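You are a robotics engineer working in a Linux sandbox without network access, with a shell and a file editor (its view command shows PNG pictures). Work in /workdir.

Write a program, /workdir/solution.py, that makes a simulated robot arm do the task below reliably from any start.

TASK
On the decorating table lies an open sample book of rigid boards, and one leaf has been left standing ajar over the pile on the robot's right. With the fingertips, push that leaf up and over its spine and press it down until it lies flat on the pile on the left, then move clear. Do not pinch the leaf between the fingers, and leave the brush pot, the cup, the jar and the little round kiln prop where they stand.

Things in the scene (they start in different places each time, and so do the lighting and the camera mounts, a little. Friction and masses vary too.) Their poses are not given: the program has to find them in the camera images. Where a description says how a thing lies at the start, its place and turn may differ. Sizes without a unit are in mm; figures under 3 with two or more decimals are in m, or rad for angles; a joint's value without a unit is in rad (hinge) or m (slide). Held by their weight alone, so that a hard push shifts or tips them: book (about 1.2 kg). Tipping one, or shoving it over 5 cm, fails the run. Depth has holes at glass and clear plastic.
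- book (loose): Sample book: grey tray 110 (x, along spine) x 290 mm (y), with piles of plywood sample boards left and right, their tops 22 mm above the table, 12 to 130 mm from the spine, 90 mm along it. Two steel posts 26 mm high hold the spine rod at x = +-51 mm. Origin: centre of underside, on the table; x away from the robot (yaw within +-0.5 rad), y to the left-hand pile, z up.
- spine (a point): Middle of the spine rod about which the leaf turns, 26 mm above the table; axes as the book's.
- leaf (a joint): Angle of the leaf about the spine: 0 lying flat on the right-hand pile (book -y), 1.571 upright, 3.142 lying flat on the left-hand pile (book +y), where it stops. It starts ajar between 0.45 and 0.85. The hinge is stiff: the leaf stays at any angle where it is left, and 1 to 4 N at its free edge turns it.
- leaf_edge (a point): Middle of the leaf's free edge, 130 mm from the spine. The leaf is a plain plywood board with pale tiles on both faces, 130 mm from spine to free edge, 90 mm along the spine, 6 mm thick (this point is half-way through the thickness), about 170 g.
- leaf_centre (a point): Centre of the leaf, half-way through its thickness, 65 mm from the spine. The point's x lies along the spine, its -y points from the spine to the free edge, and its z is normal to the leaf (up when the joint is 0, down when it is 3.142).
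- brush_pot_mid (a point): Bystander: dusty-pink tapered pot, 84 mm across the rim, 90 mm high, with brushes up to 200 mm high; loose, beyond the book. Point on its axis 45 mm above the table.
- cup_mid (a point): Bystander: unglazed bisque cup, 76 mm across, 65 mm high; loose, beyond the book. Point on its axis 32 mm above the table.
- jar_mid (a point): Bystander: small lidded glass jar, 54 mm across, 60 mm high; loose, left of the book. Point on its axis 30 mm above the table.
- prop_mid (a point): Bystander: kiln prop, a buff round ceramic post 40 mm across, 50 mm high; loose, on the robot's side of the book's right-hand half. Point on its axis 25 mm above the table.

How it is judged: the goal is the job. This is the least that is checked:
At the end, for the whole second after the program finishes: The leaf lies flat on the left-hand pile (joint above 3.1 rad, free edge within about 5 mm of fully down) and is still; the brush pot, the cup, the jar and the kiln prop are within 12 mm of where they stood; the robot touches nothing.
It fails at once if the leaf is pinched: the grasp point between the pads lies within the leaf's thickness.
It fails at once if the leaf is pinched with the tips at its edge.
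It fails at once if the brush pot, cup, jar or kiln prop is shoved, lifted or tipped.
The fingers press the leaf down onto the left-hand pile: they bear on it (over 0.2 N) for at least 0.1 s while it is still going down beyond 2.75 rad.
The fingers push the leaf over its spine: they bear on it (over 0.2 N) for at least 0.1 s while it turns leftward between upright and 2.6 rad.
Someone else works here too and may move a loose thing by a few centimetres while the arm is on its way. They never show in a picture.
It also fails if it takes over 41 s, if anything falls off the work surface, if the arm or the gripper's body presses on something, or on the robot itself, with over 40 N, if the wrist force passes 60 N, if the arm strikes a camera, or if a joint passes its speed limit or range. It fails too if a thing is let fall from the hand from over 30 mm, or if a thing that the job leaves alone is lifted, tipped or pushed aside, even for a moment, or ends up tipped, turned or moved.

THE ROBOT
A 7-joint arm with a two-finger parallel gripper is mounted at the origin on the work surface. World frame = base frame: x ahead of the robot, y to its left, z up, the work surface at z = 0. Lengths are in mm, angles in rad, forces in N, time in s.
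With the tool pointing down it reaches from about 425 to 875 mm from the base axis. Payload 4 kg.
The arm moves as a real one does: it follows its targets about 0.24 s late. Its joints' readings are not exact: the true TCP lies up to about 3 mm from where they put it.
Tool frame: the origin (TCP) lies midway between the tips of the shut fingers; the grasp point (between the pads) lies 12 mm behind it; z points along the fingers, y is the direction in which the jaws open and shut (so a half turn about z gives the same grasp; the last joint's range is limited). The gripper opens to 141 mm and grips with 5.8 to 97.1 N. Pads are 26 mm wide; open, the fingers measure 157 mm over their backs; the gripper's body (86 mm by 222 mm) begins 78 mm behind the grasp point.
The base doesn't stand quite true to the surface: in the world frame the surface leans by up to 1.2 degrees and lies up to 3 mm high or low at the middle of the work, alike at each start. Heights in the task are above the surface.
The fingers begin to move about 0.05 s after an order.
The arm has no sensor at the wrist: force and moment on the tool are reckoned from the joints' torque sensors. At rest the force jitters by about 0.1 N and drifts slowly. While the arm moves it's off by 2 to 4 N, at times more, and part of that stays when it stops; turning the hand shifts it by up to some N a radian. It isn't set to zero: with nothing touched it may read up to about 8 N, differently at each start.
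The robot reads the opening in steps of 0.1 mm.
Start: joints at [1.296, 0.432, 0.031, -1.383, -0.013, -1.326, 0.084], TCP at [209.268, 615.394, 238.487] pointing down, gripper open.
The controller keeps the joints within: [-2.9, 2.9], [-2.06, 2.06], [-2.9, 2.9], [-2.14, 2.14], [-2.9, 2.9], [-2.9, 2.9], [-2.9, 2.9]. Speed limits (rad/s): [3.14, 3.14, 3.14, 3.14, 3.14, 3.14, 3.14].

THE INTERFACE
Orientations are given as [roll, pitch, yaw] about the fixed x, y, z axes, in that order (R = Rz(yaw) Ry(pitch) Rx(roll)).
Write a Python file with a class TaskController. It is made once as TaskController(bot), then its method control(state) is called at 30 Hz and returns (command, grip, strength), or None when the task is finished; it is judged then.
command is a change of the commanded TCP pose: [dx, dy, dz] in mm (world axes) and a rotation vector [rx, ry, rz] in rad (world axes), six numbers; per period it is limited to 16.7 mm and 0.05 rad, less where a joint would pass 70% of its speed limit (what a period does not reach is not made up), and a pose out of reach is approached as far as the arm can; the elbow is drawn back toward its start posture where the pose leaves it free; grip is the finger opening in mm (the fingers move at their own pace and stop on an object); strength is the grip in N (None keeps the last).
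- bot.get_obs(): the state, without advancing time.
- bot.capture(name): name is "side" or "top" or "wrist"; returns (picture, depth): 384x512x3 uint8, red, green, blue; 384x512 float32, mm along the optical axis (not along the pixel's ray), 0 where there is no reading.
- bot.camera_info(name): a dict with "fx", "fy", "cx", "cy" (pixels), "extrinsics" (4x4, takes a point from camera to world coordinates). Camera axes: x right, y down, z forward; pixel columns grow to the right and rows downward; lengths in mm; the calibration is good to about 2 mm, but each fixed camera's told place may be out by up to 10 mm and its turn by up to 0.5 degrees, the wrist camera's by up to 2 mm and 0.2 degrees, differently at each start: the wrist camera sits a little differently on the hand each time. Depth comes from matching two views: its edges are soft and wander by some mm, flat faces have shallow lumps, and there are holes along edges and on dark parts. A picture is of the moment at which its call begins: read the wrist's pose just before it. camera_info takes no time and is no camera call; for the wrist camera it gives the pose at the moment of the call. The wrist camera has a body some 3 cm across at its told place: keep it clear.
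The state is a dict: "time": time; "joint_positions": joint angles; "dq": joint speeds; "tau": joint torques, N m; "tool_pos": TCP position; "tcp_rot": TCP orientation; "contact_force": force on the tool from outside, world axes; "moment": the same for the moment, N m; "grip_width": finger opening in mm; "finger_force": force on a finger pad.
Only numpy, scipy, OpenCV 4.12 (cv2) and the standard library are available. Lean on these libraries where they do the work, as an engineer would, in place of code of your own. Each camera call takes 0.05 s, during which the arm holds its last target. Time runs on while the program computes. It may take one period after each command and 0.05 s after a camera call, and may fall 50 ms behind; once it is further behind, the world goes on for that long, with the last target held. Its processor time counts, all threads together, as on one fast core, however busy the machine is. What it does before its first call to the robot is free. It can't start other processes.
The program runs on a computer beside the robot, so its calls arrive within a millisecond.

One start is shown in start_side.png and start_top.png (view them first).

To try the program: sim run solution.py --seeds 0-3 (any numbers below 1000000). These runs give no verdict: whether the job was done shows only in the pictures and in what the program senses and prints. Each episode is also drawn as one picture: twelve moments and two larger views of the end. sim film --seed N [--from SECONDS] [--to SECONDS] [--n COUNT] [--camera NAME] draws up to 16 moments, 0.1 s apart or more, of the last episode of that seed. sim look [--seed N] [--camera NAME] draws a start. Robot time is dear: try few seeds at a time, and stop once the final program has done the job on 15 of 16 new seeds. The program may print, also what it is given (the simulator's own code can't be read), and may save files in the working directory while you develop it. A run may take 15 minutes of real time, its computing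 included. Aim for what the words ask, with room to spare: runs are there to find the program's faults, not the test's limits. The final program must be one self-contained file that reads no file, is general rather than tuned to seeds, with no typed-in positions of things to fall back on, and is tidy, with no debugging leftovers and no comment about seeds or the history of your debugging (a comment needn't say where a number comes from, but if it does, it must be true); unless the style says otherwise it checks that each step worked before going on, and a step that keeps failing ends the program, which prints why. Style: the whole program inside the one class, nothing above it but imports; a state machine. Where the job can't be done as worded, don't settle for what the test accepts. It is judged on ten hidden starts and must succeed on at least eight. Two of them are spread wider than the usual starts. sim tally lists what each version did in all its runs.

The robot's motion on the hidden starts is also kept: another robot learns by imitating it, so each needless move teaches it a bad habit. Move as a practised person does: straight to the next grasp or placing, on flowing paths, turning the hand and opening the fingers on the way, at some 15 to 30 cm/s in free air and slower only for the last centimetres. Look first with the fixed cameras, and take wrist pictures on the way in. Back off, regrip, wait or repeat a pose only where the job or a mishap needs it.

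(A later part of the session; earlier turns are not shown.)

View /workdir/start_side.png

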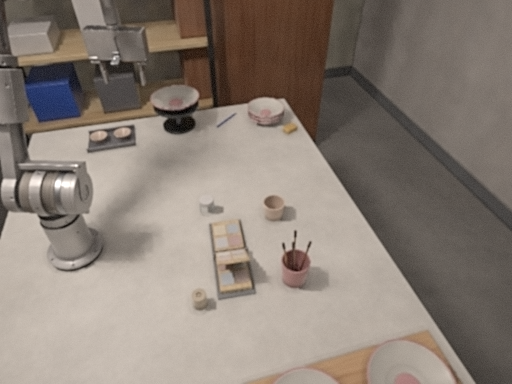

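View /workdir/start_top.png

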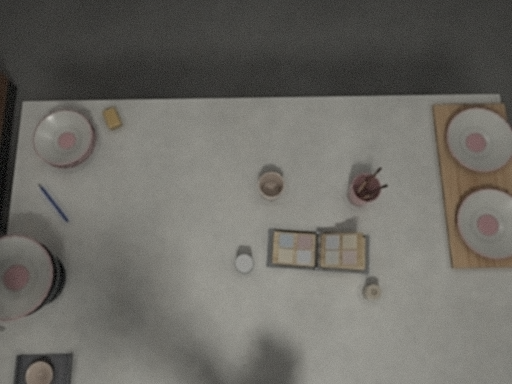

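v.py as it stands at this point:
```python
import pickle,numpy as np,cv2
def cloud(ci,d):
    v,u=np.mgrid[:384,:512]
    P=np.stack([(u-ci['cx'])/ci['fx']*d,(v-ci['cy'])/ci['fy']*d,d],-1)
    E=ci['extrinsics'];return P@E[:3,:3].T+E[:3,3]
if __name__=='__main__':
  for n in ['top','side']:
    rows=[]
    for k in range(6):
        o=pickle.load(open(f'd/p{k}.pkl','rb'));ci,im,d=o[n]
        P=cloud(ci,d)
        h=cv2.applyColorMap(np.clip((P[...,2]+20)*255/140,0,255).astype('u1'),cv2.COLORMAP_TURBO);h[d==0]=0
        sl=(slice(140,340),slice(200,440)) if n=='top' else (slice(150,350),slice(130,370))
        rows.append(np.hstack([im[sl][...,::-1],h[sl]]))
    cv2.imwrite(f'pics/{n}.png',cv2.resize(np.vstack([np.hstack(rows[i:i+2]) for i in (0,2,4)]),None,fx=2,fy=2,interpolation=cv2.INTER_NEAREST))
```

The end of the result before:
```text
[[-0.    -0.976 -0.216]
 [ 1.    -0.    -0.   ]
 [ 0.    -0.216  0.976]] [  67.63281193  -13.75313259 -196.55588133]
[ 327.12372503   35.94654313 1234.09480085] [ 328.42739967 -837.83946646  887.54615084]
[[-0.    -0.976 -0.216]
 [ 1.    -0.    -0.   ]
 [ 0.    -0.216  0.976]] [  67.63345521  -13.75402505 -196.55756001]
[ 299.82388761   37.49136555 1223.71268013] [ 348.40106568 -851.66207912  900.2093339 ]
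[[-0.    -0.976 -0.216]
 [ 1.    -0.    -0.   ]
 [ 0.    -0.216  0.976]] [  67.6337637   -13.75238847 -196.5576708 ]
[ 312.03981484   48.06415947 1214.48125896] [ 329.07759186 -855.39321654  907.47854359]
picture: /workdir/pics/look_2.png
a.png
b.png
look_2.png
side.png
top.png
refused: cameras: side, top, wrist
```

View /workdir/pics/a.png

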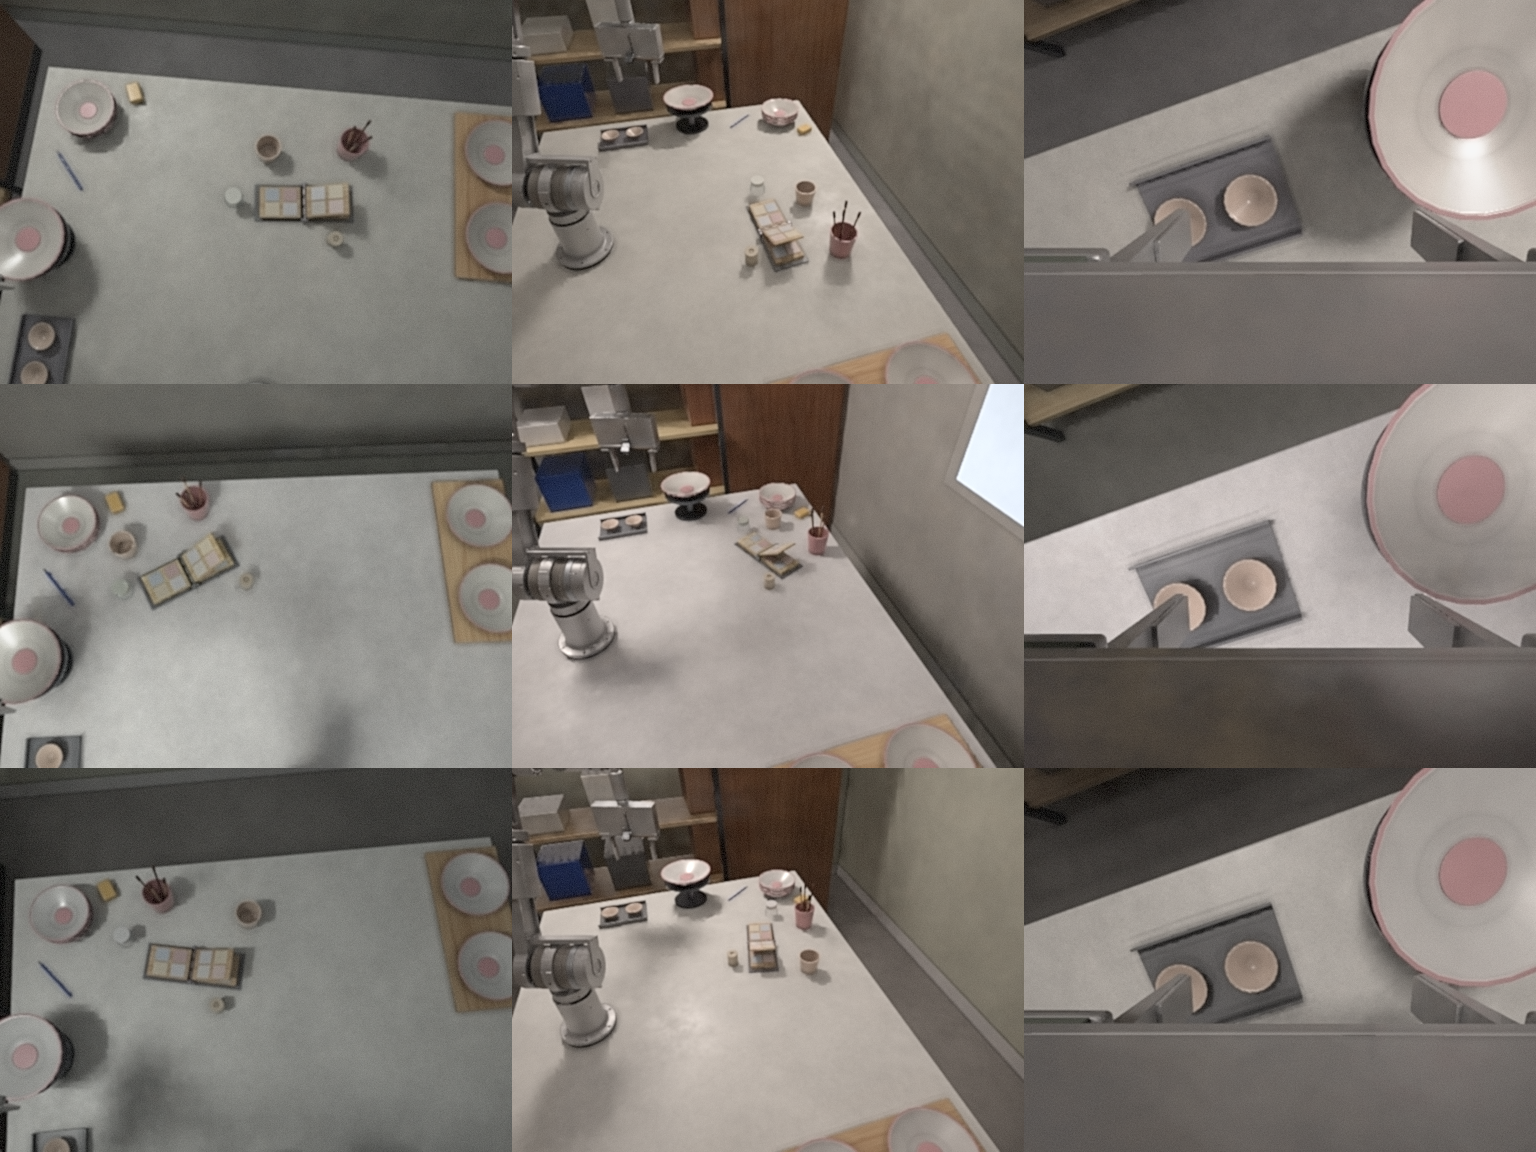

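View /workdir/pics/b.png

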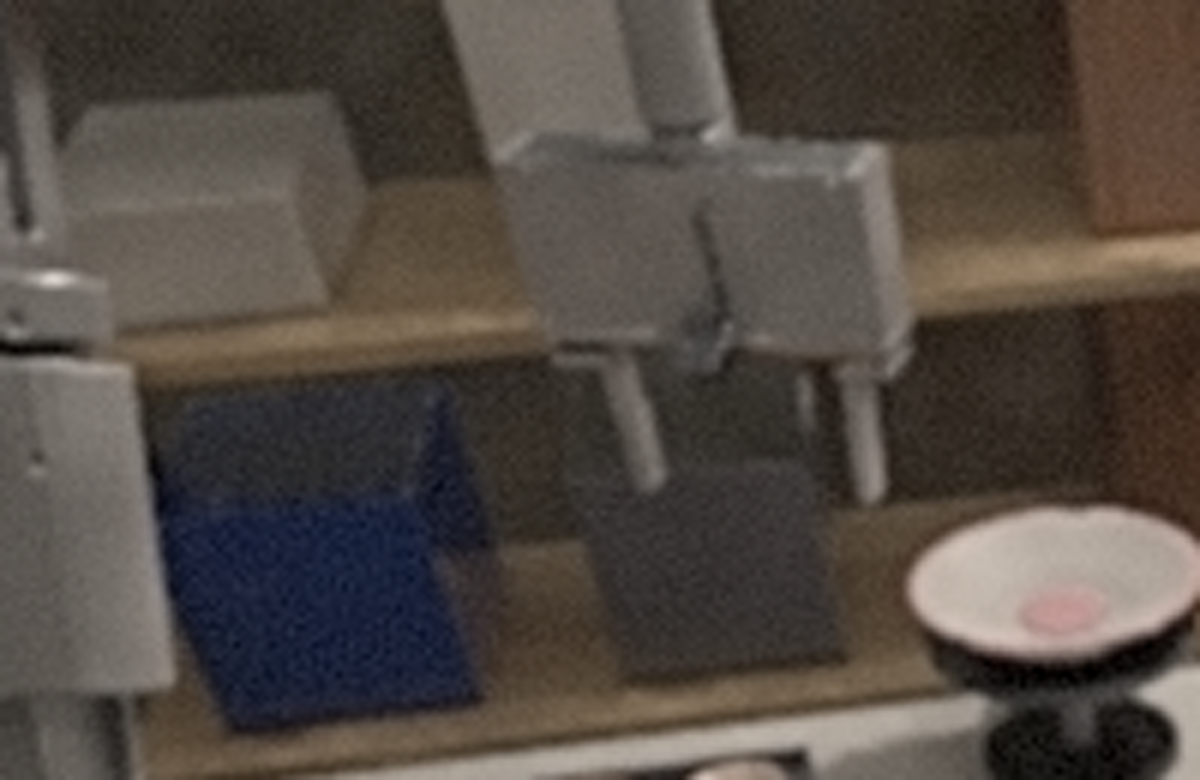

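```bash
cd /workdir; cat > t1.py <<'E'
from v import *
import time
ims=[]
for k in range(6):
    o=pickle.load(open(f'd/p{k}.pkl','rb'));ci,im,d=o['top']
    t=time.process_time()
    P=cloud(ci,d)[d>0]
    Q=P[::23];Q=Q[(abs(Q[:,2])<50)]
    A=np.c_[Q[:,:2],np.ones(len(Q))];m=np.ones(len(Q),bool)
    for tol in(20,10,6,6):
        c=np.linalg.lstsq(A[m],Q[m,2],rcond=None)[0];m=abs(A@c-Q[:,2])<tol
    h=P[:,2]-P[:,:2]@c[:2]-c[2]
    C=6;n=300
    ij=np.floor((P[:,:2]-[-300,-900])/C).astype(int);ok=(ij>=0).all(1)&(ij<n).all(1)&(h>-20)
    idx=ij[ok,0]*n+ij[ok,1]
    H=(np.bincount(idx,h[ok],n*n)/np.maximum(np.bincount(idx,None,n*n),1)).reshape(n,n).astype('f4')
    x,y=np.meshgrid(np.arange(-10,11)*C,np.arange(-25,26)*C,indexing='ij')
    best=(1e18,)
    for yaw in np.arange(-.7,.71,.1):
        M=cv2.getRotationMatrix2D((149.5,149.5),-np.degrees(yaw),1)
        W=cv2.warpAffine(H,M,(n,n))
        for th in(.45,.65,.85):
            T=np.where((abs(x)<=45)&(abs(y)<=130),22.,0)
            T=np.where((abs(x)<=45)&(y<=0)&(-y<=130*np.cos(th)),29-y*np.tan(th),T).astype('f4')
            v,_,loc,_=cv2.minMaxLoc(cv2.matchTemplate(W,T,cv2.TM_SQDIFF))
            if v<best[0]:
                j,i=cv2.invertAffineTransform(M)@[loc[0]+25,loc[1]+10,1]
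                best=(v,(i+.5)*C-300,(j+.5)*C-900,yaw,th)
    print(k,c.round(4),np.round(best,2),(best[0]/T.size)**.5,time.process_time()-t)
    _,bx,by,yaw,th=best
    L=(P[:,:2]-[bx,by])@np.array([[np.cos(yaw),-np.sin(yaw)],[np.sin(yaw),np.cos(yaw)]])
    ci2,_,d2=o['side'];P2=cloud(ci2,d2)[d2>0]
    img=np.zeros((300,450),'f4');ij=np.floor((np.array([350,450])-L)/2).astype(int);ok=(ij>=0).all(1)&(ij<[300,450]).all(1)
    np.maximum.at(img,(ij[ok,0],ij[ok,1]),h[ok]);img=cv2.dilate(img,np.ones((2,2)))
    img=cv2.applyColorMap(np.clip(img*255/210,0,255).astype('u1'),cv2.COLORMAP_TURBO)
    for xx in(-100,0,100,200):cv2.line(img,(0,(350-xx)//2),(450,(350-xx)//2),(255,255,255),1)
    for yy in range(-400,401,100):cv2.line(img,((450-yy)//2,0),((450-yy)//2,300),(120,120,120),1)
    ims.append(img)
cv2.imwrite('pics/a.png',np.vstack([np.hstack(ims[:3]),np.hstack(ims[3:])]))
E
python3 t1.py
```

View /workdir/pics/a.png

```text
0 [ 1.8700e-02 -1.8000e-03 -8.5552e+00] [ 9.587188e+04  5.877900e+02 -8.866000e+01  1.000000e-01  4.500000e-01] 9.4613013457943 0.18115598900000007
1 [ 0.019   0.0054 -2.0273] [ 1.2555925e+05  5.8951000e+02 -1.0956000e+02 -4.0000000e-01
  6.5000000e-01] 10.827535617320825 0.166852247
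2 [ 2.4300e-02  5.0000e-03 -8.8981e+00] [ 1.4253538e+05  4.7853000e+02  2.8560000e+01 -4.0000000e-01
  6.5000000e-01] 11.536301450947505 0.164649842
3 [ 1.78000e-02  1.13000e-02 -1.66991e+01] [1.2626925e+05 6.4844000e+02 2.5550000e+02 5.0000000e-01 4.5000000e-01] 10.858105699603108 0.16687735399999992
4 [ 1.67000e-02  4.10000e-03 -1.72323e+01] [ 1.2341212e+05  5.8735000e+02  8.6000000e+00 -4.0000000e-01
  6.5000000e-01] 10.734558318669603 0.15037527500000003
5 [ 2.02000e-02  3.60000e-03 -1.40327e+01] [ 7.711988e+04  6.217400e+02  2.129300e+02 -2.000000e-01  4.500000e-01] 8.485714639391102 0.11188380799999997
```

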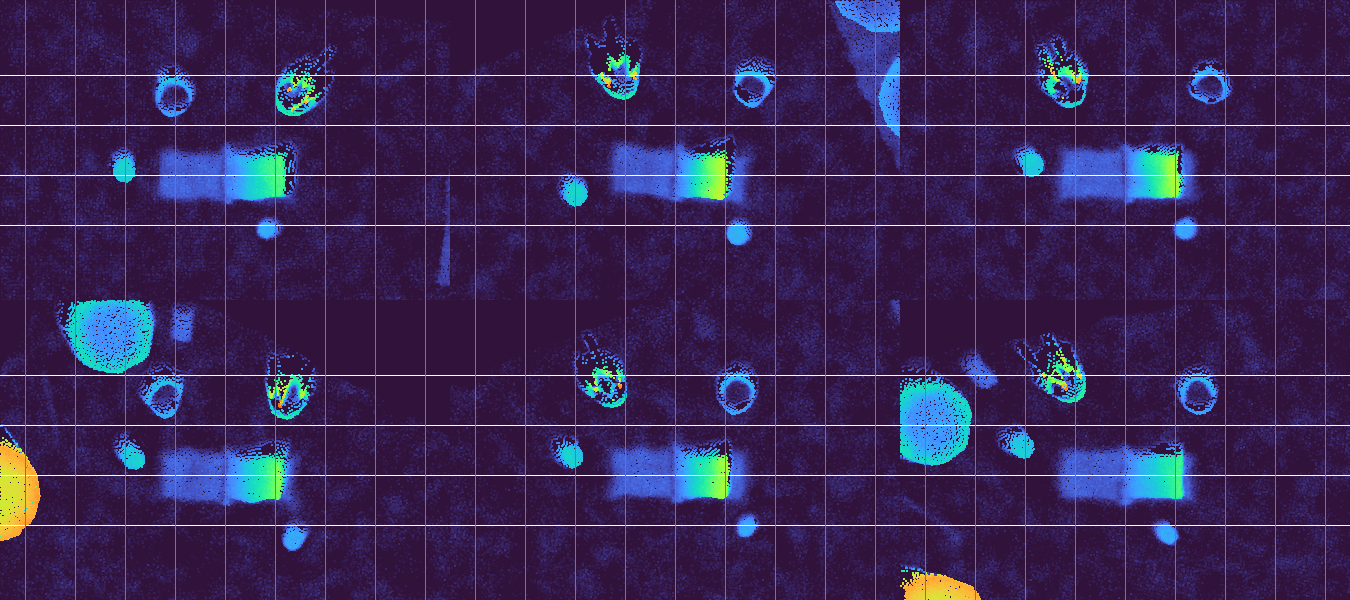

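```bash
cd /workdir; cat > solution.py <<'E'
import cv2
import numpy as np
from scipy.interpolate import BPoly
from scipy.optimize import least_squares
from scipy.spatial.transform import Rotation


class TaskController:
    """Turns the ajar leaf of the sample book over with the shut fingertips.

    States: locate -> approach -> turn -> press -> withdraw -> verify.
    A book estimate is [x, y, z, yaw, leaf angle], with x, y, z the middle of the spine.
    The book frame has its origin there: x along the spine, y to the left pile, z up.
    """

    PERIOD = 1 / 30
    MAX_STEP, MAX_TURN = 16.5, 0.049
    ARM_LAG = 0.24

    SPINE_HEIGHT = 26.0
    LEAF_LENGTH, LEAF_HALF_WIDTH, LEAF_HALF_THICKNESS = 130.0, 45.0, 3.0
    FINGER_THICKNESS = 8.0

    OVERLAP = 20.0
    ENTRY_GAP = 0.11
    ENTRY_TILT, PRESS_TILT = 0.7, 0.05

    FREE_SPEED, TURN_SPEED, ENTRY_SPEED, PRESS_SPEED = 270.0, 160.0, 60.0, 12.0
    ACCELERATION = 450.0
    PRESS_FORCE = 9.0

    def __init__(self, bot):
        self.bot = bot
        self.state = self.locate
        self.normal = np.array([0.0, 0.0, 1.0])
        self.book = self.seen = None
        self.position = self.rotation = None
        self.time = self.last_picture = 0.0
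        self.speed = self.progress = 0.0

    def control(self, obs):
        if self.position is None:
            self.position, self.rotation = self.pose_of(obs)
        self.dt = float(np.clip(obs["time"] - self.time, self.PERIOD, 0.15))
        self.time = obs["time"]
        target = self.state(obs)
        if target is None:
            return None
        step = self.limited(target[0] - self.position, self.MAX_STEP)
        turn = self.limited((target[1] * self.rotation.inv()).as_rotvec(), self.MAX_TURN)
        self.position = self.position + step
        self.rotation = Rotation.from_rotvec(turn) * self.rotation
        return np.r_[step, turn], 0.0, 20.0

    def locate(self, obs):
        self.book = self.find_book()
        self.seen = self.book.copy()
        self.origin = self.position, self.rotation
        self.state = self.approach
        return self.origin

    def approach(self, obs):
        if self.time - self.last_picture > 0.3 and self.progress > 0.25:
            self.last_picture = self.time
            self.cloud("wrist", 3)
        entry, rotation = self.push_pose(self.book[4] - self.ENTRY_GAP)
        start, start_rotation = self.origin
        back = -rotation.apply([0, 0, 1])
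        over = self.to_world(self.book, [0, -170, 240])
        middle = (start + over) / 2
        middle[:2] *= (np.hypot(*start[:2]) + np.hypot(*over[:2])) / 2 / np.hypot(*middle[:2])
        curve = BPoly(np.array([start, middle, over, entry + 150 * back, entry + 50 * back])[:, None], [0, 1])
        if self.advance(curve, self.FREE_SPEED, 20):
            self.state = self.verify
            self.progress = 0
            return self.position, self.rotation
        share = self.ease(self.progress / 0.8)
        turn = (rotation * start_rotation.inv()).as_rotvec()
        return curve(self.progress), Rotation.from_rotvec(share * turn) * start_rotation

    def verify(self, obs):
        self.progress += 1
        if self.progress > 25:
            self.cloud("wrist", 3); self.cloud("top", 3); self.cloud("side", 3)
            return None
        return self.position, self.rotation

    def advance(self, curve, cruise, final):
        knots = np.linspace(self.progress, 1, 40)
        along = np.r_[0, np.cumsum(np.linalg.norm(np.diff(curve(knots), axis=0), axis=1))]
        braking = np.sqrt(final ** 2 + self.ACCELERATION * along[-1])
        self.speed = min(self.speed + self.ACCELERATION * self.dt, cruise, braking)
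        self.progress = float(np.interp(self.speed * self.dt, along, knots))
        return self.progress >= 1

    def push_pose(self, angle):
        tilt = self.ENTRY_TILT + (self.PRESS_TILT - self.ENTRY_TILT) * self.ease((angle - 0.8) / 2.2)
        outward = np.array([0, -np.cos(angle), np.sin(angle)])
        under = np.array([0, -np.sin(angle), -np.cos(angle)])
        short = np.pi / 2 - tilt - angle
        hooked = max(short, 0.0)
        radius = self.LEAF_LENGTH - self.OVERLAP * np.cos(hooked) + self.FINGER_THICKNESS * np.sin(hooked)
        offset = self.LEAF_HALF_THICKNESS + self.FINGER_THICKNESS * abs(np.cos(short)) + self.OVERLAP * np.sin(hooked)
        rotation = Rotation.from_matrix(self.axes(self.book)) * Rotation.from_rotvec([np.pi + tilt, 0, 0])
        return self.to_world(self.book, radius * outward + offset * under), rotation

    def cloud(self, camera, stride):
        info = self.bot.camera_info(camera)
        depth = self.bot.capture(camera)[1][::stride, ::stride]
        rows, cols = np.nonzero(depth)
        z = depth[rows, cols]
        points = np.c_[(cols * stride - info["cx"]) / info["fx"] * z, (rows * stride - info["cy"]) / info["fy"] * z, z]
        pose = np.asarray(info["extrinsics"])
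        return points @ pose[:3, :3].T + pose[:3, 3]

    def find_book(self):
        points = self.cloud("top", 1)
        low = points[::23][np.abs(points[::23, 2]) < 50]
        design, on_table = np.c_[low[:, :2], np.ones(len(low))], np.ones(len(low), bool)
        for tolerance in (20, 10, 6, 6):
            plane = np.linalg.lstsq(design[on_table], low[on_table, 2], rcond=None)[0]
            on_table = np.abs(design @ plane - low[:, 2]) < tolerance
        self.normal = np.r_[-plane[:2], 1] / np.linalg.norm(np.r_[plane[:2], 1])
        height = points[:, 2] - points[:, :2] @ plane[:2] - plane[2]
        cell, size, corner = 6.0, 220, np.array([-60.0, -660.0])
        index = np.floor((points[:, :2] - corner) / cell).astype(int)
        keep = (index >= 0).all(1) & (index < size).all(1) & (height > -20)
        flat = index[keep] @ [size, 1]
        relief = np.bincount(flat, height[keep], size ** 2) / np.maximum(np.bincount(flat, None, size ** 2), 1)
        relief = relief.reshape(size, size).astype(np.float32)
        x, y = np.mgrid[-10:11, -25:26] * cell
        best = (np.inf, None)
        for yaw in np.linspace(-0.8, 0.8, 17):
            warp = cv2.getRotationMatrix2D((size / 2, size / 2), -np.degrees(yaw), 1)
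            turned = cv2.warpAffine(relief, warp, (size, size))
            for angle in (0.45, 0.65, 0.85):
                model = np.where((y <= 0) & (-y <= 130 * np.cos(angle)), 29 - y * np.tan(angle), 22)
                model = (model * (np.abs(x) <= 45) * (np.abs(y) <= 130)).astype(np.float32)
                cost, _, (col, row), _ = cv2.minMaxLoc(cv2.matchTemplate(turned, model, cv2.TM_SQDIFF))
                if cost < best[0]:
                    place = corner + cell * ((cv2.invertAffineTransform(warp) @ [col + 25, row + 10, 1])[::-1] + 0.5)
                    best = cost, np.r_[place, place @ plane[:2] + plane[2] + self.SPINE_HEIGHT, yaw, angle]
        return best[1]

    def axes(self, book):
        left = np.cross(self.normal, [np.cos(book[3]), np.sin(book[3]), 0])
        left /= np.linalg.norm(left)
        return np.c_[np.cross(left, self.normal), left, self.normal]

    def to_world(self, book, points):
        return np.asarray(points) @ self.axes(book).T + book[:3]

    @staticmethod
    def pose_of(obs):
        return np.array(obs["tool_pos"], float), Rotation.from_euler("xyz", obs["tcp_rot"])

    @staticmethod
    def limited(vector, length):
        return vector * min(1.0, length / max(np.linalg.norm(vector), 1e-9))

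    @staticmethod
    def ease(share):
        share = np.clip(share, 0, 1)
        return share * share * (3 - 2 * share)
E
cat > harness.txt <<'E'


import pickle, os
_Base = TaskController
class _Bot:
    def __init__(s, bot, own): s.b, s.o = bot, own
    def get_obs(s): return s.b.get_obs()
    def camera_info(s, n): return s.b.camera_info(n)
    def capture(s, n):
        ob, ci = s.b.get_obs(), s.b.camera_info(n)
        r = s.b.capture(n)
        s.o.pics.append((n, ob, ci, r[0], r[1], s.o.state.__name__))
        return r
class TaskController(_Base):
    def __init__(s, bot):
        s.pics, s.log = [], []
        super().__init__(_Bot(bot, s))
    def control(s, obs):
        name = s.state.__name__
        r = super().control(obs)
        s.log.append((obs, name, s.position.copy(), s.rotation.as_quat(), None if s.book is None else s.book.copy(), None if s.seen is None else s.seen.copy(), s.progress))
        if r is None:
            tag = '%s_%d_%d' % ('TAG', s.log[0][4][0], s.log[0][4][1])
            pickle.dump((s.log, s.pics, s.normal), open(f'd/{tag}.pkl', 'wb'))
            print('saved', tag)
        return r
E
cat > go.sh <<'E'
#!/bin/bash
cd /workdir; (cat solution.py; sed "s/TAG/$1/" harness.txt) > dev.py; sim run dev.py --seeds $2
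E
chmod +x go.sh; ./go.sh a 0-3
```

```text
seed 0: ran (6.92 s)
  peaks (forces smoothed over 0.04 s; joint_speed as a share of its limit): {'wrist_N': 2.75, 'joint_speed': 0.26}
  printed:
    saved a_594_-110
seed 1: ran (6.13 s, 0.05 s of it while the program computed)
  peaks (forces smoothed over 0.04 s; joint_speed as a share of its limit): {'wrist_N': 2.57, 'joint_speed': 0.21}
  printed:
    saved a_644_251
seed 2: ran (6.23 s)
  peaks (forces smoothed over 0.04 s; joint_speed as a share of its limit): {'wrist_N': 2.71, 'joint_speed': 0.31}
  printed:
    saved a_483_27
seed 3: ran (6.98 s)
  peaks (forces smoothed over 0.04 s; joint_speed as a share of its limit): {'wrist_N': 2.5, 'joint_speed': 0.23}
  printed:
    saved a_588_-88
seed 0 drawn, picture: /workdir/pics/film_10_0.png
seed 1 drawn, picture: /workdir/pics/film_10_1.png
seed 2 drawn, picture: /workdir/pics/film_10_2.png
seed 3 drawn, picture: /workdir/pics/film_10_3.png
4 run
```

View /workdir/pics/film_10_0.png

```bash
cd /workdir; cat > v3.py <<'E'
from v import *
import sys,glob
rows=[]
for f in sys.argv[1:]:
    log,pics,nrm=pickle.load(open(f,'rb'))
    W=[p for p in pics if p[0]=='wrist'][-12:]
    t=[]
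    for n,ob,ci,im,d,st in W:
        P=cloud(ci,d);h=cv2.applyColorMap(np.clip((P[...,2]+10)*255/140,0,255).astype('u1'),cv2.COLORMAP_TURBO);h[d==0]=0
        a=cv2.resize(np.vstack([im[:270,:,::-1],h[:270]]),None,fx=.6,fy=.6);cv2.putText(a,'%.1f'%ob['time'],(5,15),0,.5,(0,255,255));t.append(a)
    while len(t)<12:t.append(t[0]*0)
    rows+=[np.hstack(t[:6]),np.hstack(t[6:])]
cv2.imwrite('pics/a.png',np.vstack(rows))
E
python3 v3.py d/a_594_-110.pkl d/a_644_251.pkl
cat > dyn.py <<'E'
import pickle,numpy as np,sys
np.set_printoptions(precision=1,suppress=True,linewidth=200)
log,pics,n=pickle.load(open(sys.argv[1],'rb'))
for l in log[::4]:
    o=l[0];print('%.2f'%o['time'],l[1],l[2],o['tool_pos']-l[2],o['contact_force'],np.round(o['joint_positions'],2).tolist(),o['grip_width'])
E
python3 dyn.py d/a_594_-110.pkl
```

View /workdir/pics/a.png

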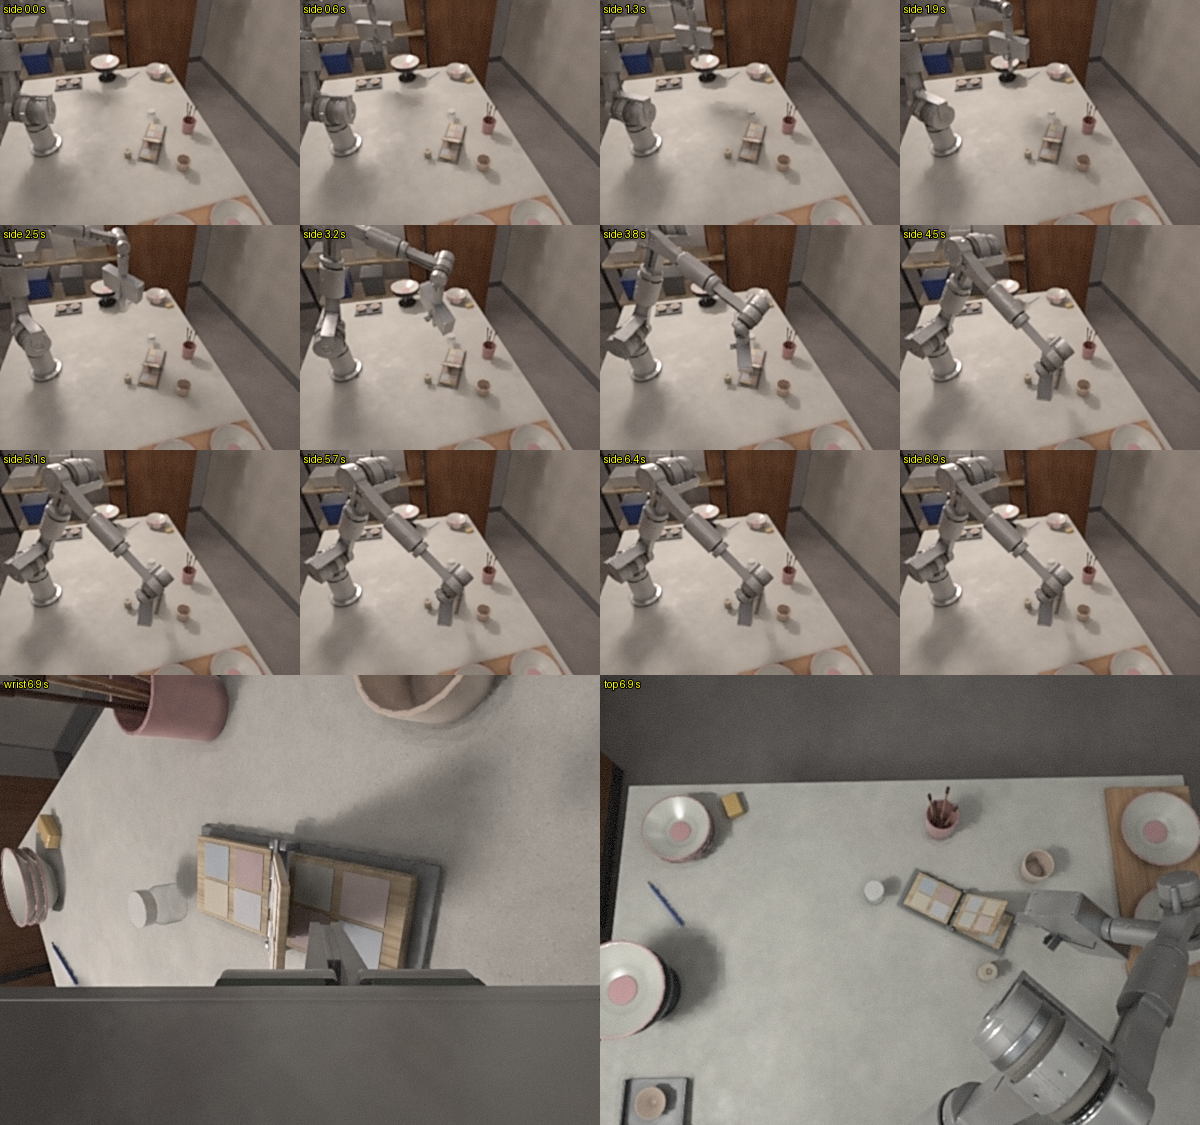

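```text
0.00 locate [209.6 616.4 238.3] [0. 0. 0.] [ 2.   2.6 -4.2] [1.29, 0.43, 0.03, -1.38, -0.01, -1.32, 0.09] 140.452
0.18 approach [216.6 609.3 238.6] [-7.1  7.1 -0.2] [ 1.7  2.6 -4. ] [1.29, 0.43, 0.03, -1.38, -0.01, -1.32, 0.09] 133.792
0.32 approach [227.8 597.6 239.2] [-16.3  17.9   1. ] [ 0.2  3.3 -4.2] [1.29, 0.43, 0.03, -1.38, -0.01, -1.32, 0.08] 115.884
0.45 approach [244.1 579.7 240. ] [-26.5  28.5   0.5] [-0.1  3.5 -5. ] [1.28, 0.42, 0.03, -1.4, -0.01, -1.32, 0.06] 96.94
0.58 approach [265.  555.1 241.1] [-37.9  40.8  -0.8] [-0.6  4.5 -5.2] [1.27, 0.41, 0.02, -1.42, -0.01, -1.32, 0.04] 77.996
0.72 approach [287.4 526.5 242.4] [-42.5  50.4  -1.5] [ 1.1  5.  -6.2] [1.24, 0.39, 0.0, -1.44, -0.0, -1.31, 0.0] 59.199999999999996
0.85 approach [308.6 497.1 243.6] [-41.9  55.3  -1.6] [ 1.8  3.8 -4.5] [1.21, 0.36, -0.01, -1.48, 0.01, -1.29, -0.04] 40.256
0.98 approach [328.6 466.9 244.8] [-37.9  57.   -1.4] [ 1.5  4.3 -4.8] [1.16, 0.34, -0.03, -1.51, 0.02, -1.28, -0.09] 21.311999999999998
1.12 approach [347.5 435.9 245.9] [-35.2  58.4  -1.2] [ 0.5  4.1 -5.1] [1.12, 0.31, -0.05, -1.55, 0.03, -1.27, -0.14] 3.5519999999999996
1.25 approach [365.3 404.3 246.9] [-33.2  59.8  -0.9] [ 1.4  2.8 -3.7] [1.08, 0.28, -0.08, -1.58, 0.05, -1.26, -0.18] 0.44399999999999995
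1.38 approach [381.9 372.1 247.8] [-31.2  61.   -0.7] [ 2.2  5.2 -5.4] [1.03, 0.26, -0.1, -1.61, 0.07, -1.25, -0.23] 0.44399999999999995
1.52 approach [397.5 339.3 248.6] [-29.1  62.   -0.5] [ 1.2  3.8 -3.6] [0.98, 0.23, -0.12, -1.64, 0.09, -1.24, -0.28] 0.44399999999999995
1.65 approach [412.  306.1 249.2] [-27.2  62.8  -0.2] [ 2.8  4.8 -6.1] [0.93, 0.21, -0.15, -1.66, 0.11, -1.23, -0.33] 0.44399999999999995
1.78 approach [425.5 272.4 249.7] [-25.7  63.3   0.1] [ 1.6  3.9 -3. ] [0.87, 0.2, -0.17, -1.68, 0.14, -1.23, -0.38] 0.44399999999999995
1.92 approach [438.  238.3 250. ] [-24.7  63.6   0.3] [ 2.8  4.1 -4.4] [0.81, 0.18, -0.2, -1.7, 0.17, -1.23, -0.42] 0.44399999999999995
2.10 approach [453.6 191.  250. ] [-21.9  65.2   0.9] [ 2.5  2.  -4.7] [0.72, 0.17, -0.24, -1.71, 0.21, -1.23, -0.49] 0.44399999999999995
2.23 approach [463.9 156.1 249.7] [-23.4  73.2   1.3] [ 1.   6.5 -4.3] [0.67, 0.17, -0.26, -1.72, 0.24, -1.23, -0.54] 0.44399999999999995
2.42 approach [476.5 108.  248.8] [-17.6  68.7   3.6] [ 3.4  2.9 -3. ] [0.56, 0.17, -0.3, -1.72, 0.29, -1.24, -0.61] 0.44399999999999995
2.55 approach [484.7  72.6 247.7] [-18.9  70.9   3.1] [ 4.3  2.5 -4.6] [0.48, 0.18, -0.32, -1.72, 0.33, -1.26, -0.65] 0.44399999999999995
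2.73 approach [494.5  23.9 245.4] [-16.7  69.6   3.7] [ 4.5  2.3 -4.5] [0.36, 0.2, -0.35, -1.71, 0.39, -1.29, -0.71] 0.44399999999999995
2.87 approach [500.7 -11.8 243. ] [-16.   72.2   5. ] [ 4.1  1.5 -4. ] [0.27, 0.22, -0.36, -1.69, 0.43, -1.31, -0.75] 0.44399999999999995
3.05 approach [507.9 -60.9 238.6] [-13.6  70.8   6.6] [ 6.4  0.9 -5.2] [0.14, 0.26, -0.38, -1.66, 0.49, -1.35, -0.79] 0.44399999999999995
3.18 approach [512.3 -96.6 234.3] [-12.6  74.1   8.9] [ 4.2  0.6 -3.5] [0.05, 0.3, -0.39, -1.64, 0.54, -1.38, -0.81] 0.44399999999999995
3.37 approach [ 517.  -145.3  226. ] [-10.2  70.9  11.8] [ 5.7 -0.2 -4.4] [-0.09, 0.35, -0.39, -1.61, 0.6, -1.43, -0.82] 0.44399999999999995
3.50 approach [ 519.7 -180.2  217.5] [-9.2 73.4 16.3] [ 4.8  1.  -3.8] [-0.18, 0.39, -0.39, -1.58, 0.64, -1.45, -0.81] 0.44399999999999995
3.68 approach [ 522.4 -222.7  201.2] [-7.9 63.3 22.7] [ 6.1 -0.3 -4.4] [-0.32, 0.45, -0.38, -1.54, 0.7, -1.49, -0.78] 0.44399999999999995
3.82 approach [ 524.1 -245.3  185. ] [-7.6 54.2 30.4] [ 6.4 -1.6 -2.7] [-0.4, 0.49, -0.36, -1.52, 0.73, -1.51, -0.75] 0.44399999999999995
4.00 approach [ 528.  -257.3  156.3] [-9.3 26.8 40. ] [ 5.5 -0.7 -4.5] [-0.51, 0.55, -0.34, -1.5, 0.77, -1.51, -0.72] 0.44399999999999995
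4.13 approach [ 531.6 -253.3  139.1] [-12.8   3.4  41. ] [ 5.4 -2.5 -3.2] [-0.56, 0.58, -0.32, -1.49, 0.79, -1.5, -0.71] 0.44399999999999995
4.32 approach [ 535.9 -244.6  123.3] [ -8.6 -12.1  31.2] [ 4.  -2.1 -4.2] [-0.59, 0.61, -0.28, -1.49, 0.79, -1.46, -0.72] 0.44399999999999995
4.45 approach [ 537.9 -240.1  117. ] [ -6.2 -12.6  22.3] [ 5.1 -3.8 -4. ] [-0.6, 0.63, -0.25, -1.51, 0.79, -1.43, -0.72] 0.44399999999999995
4.63 verify [ 538.5 -238.6  115.2] [-0.8 -2.9  9.1] [ 3.9 -3.1 -4. ] [-0.61, 0.63, -0.21, -1.53, 0.79, -1.4, -0.72] 0.44399999999999995
4.77 verify [ 538.5 -238.6  115.2] [0.4 0.2 3.5] [ 4.8 -3.1 -3.8] [-0.61, 0.63, -0.19, -1.54, 0.78, -1.38, -0.72] 0.44399999999999995
4.90 verify [ 538.5 -238.6  115.2] [-0.2 -0.1 -0.6] [ 4.9 -2.2 -3.6] [-0.63, 0.63, -0.17, -1.54, 0.77, -1.37, -0.71] 0.44399999999999995
5.03 verify [ 538.5 -238.6  115.2] [-0.7 -0.5 -1.9] [ 4.9 -2.5 -3.5] [-0.64, 0.63, -0.15, -1.55, 0.76, -1.36, -0.7] 0.44399999999999995
5.17 verify [ 538.5 -238.6  115.2] [-0.6 -1.  -1. ] [ 4.3 -3.2 -3.2] [-0.66, 0.62, -0.13, -1.55, 0.76, -1.35, -0.7] 0.44399999999999995
5.30 verify [ 538.5 -238.6  115.2] [-0.5 -1.2 -0.3] [ 5.  -2.5 -3.9] [-0.67, 0.62, -0.11, -1.56, 0.75, -1.35, -0.69] 0.44399999999999995
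5.43 verify [ 538.5 -238.6  115.2] [-0.4 -1.1  0. ] [ 4.9 -2.8 -4. ] [-0.68, 0.61, -0.09, -1.56, 0.74, -1.34, -0.69] 0.44399999999999995
```

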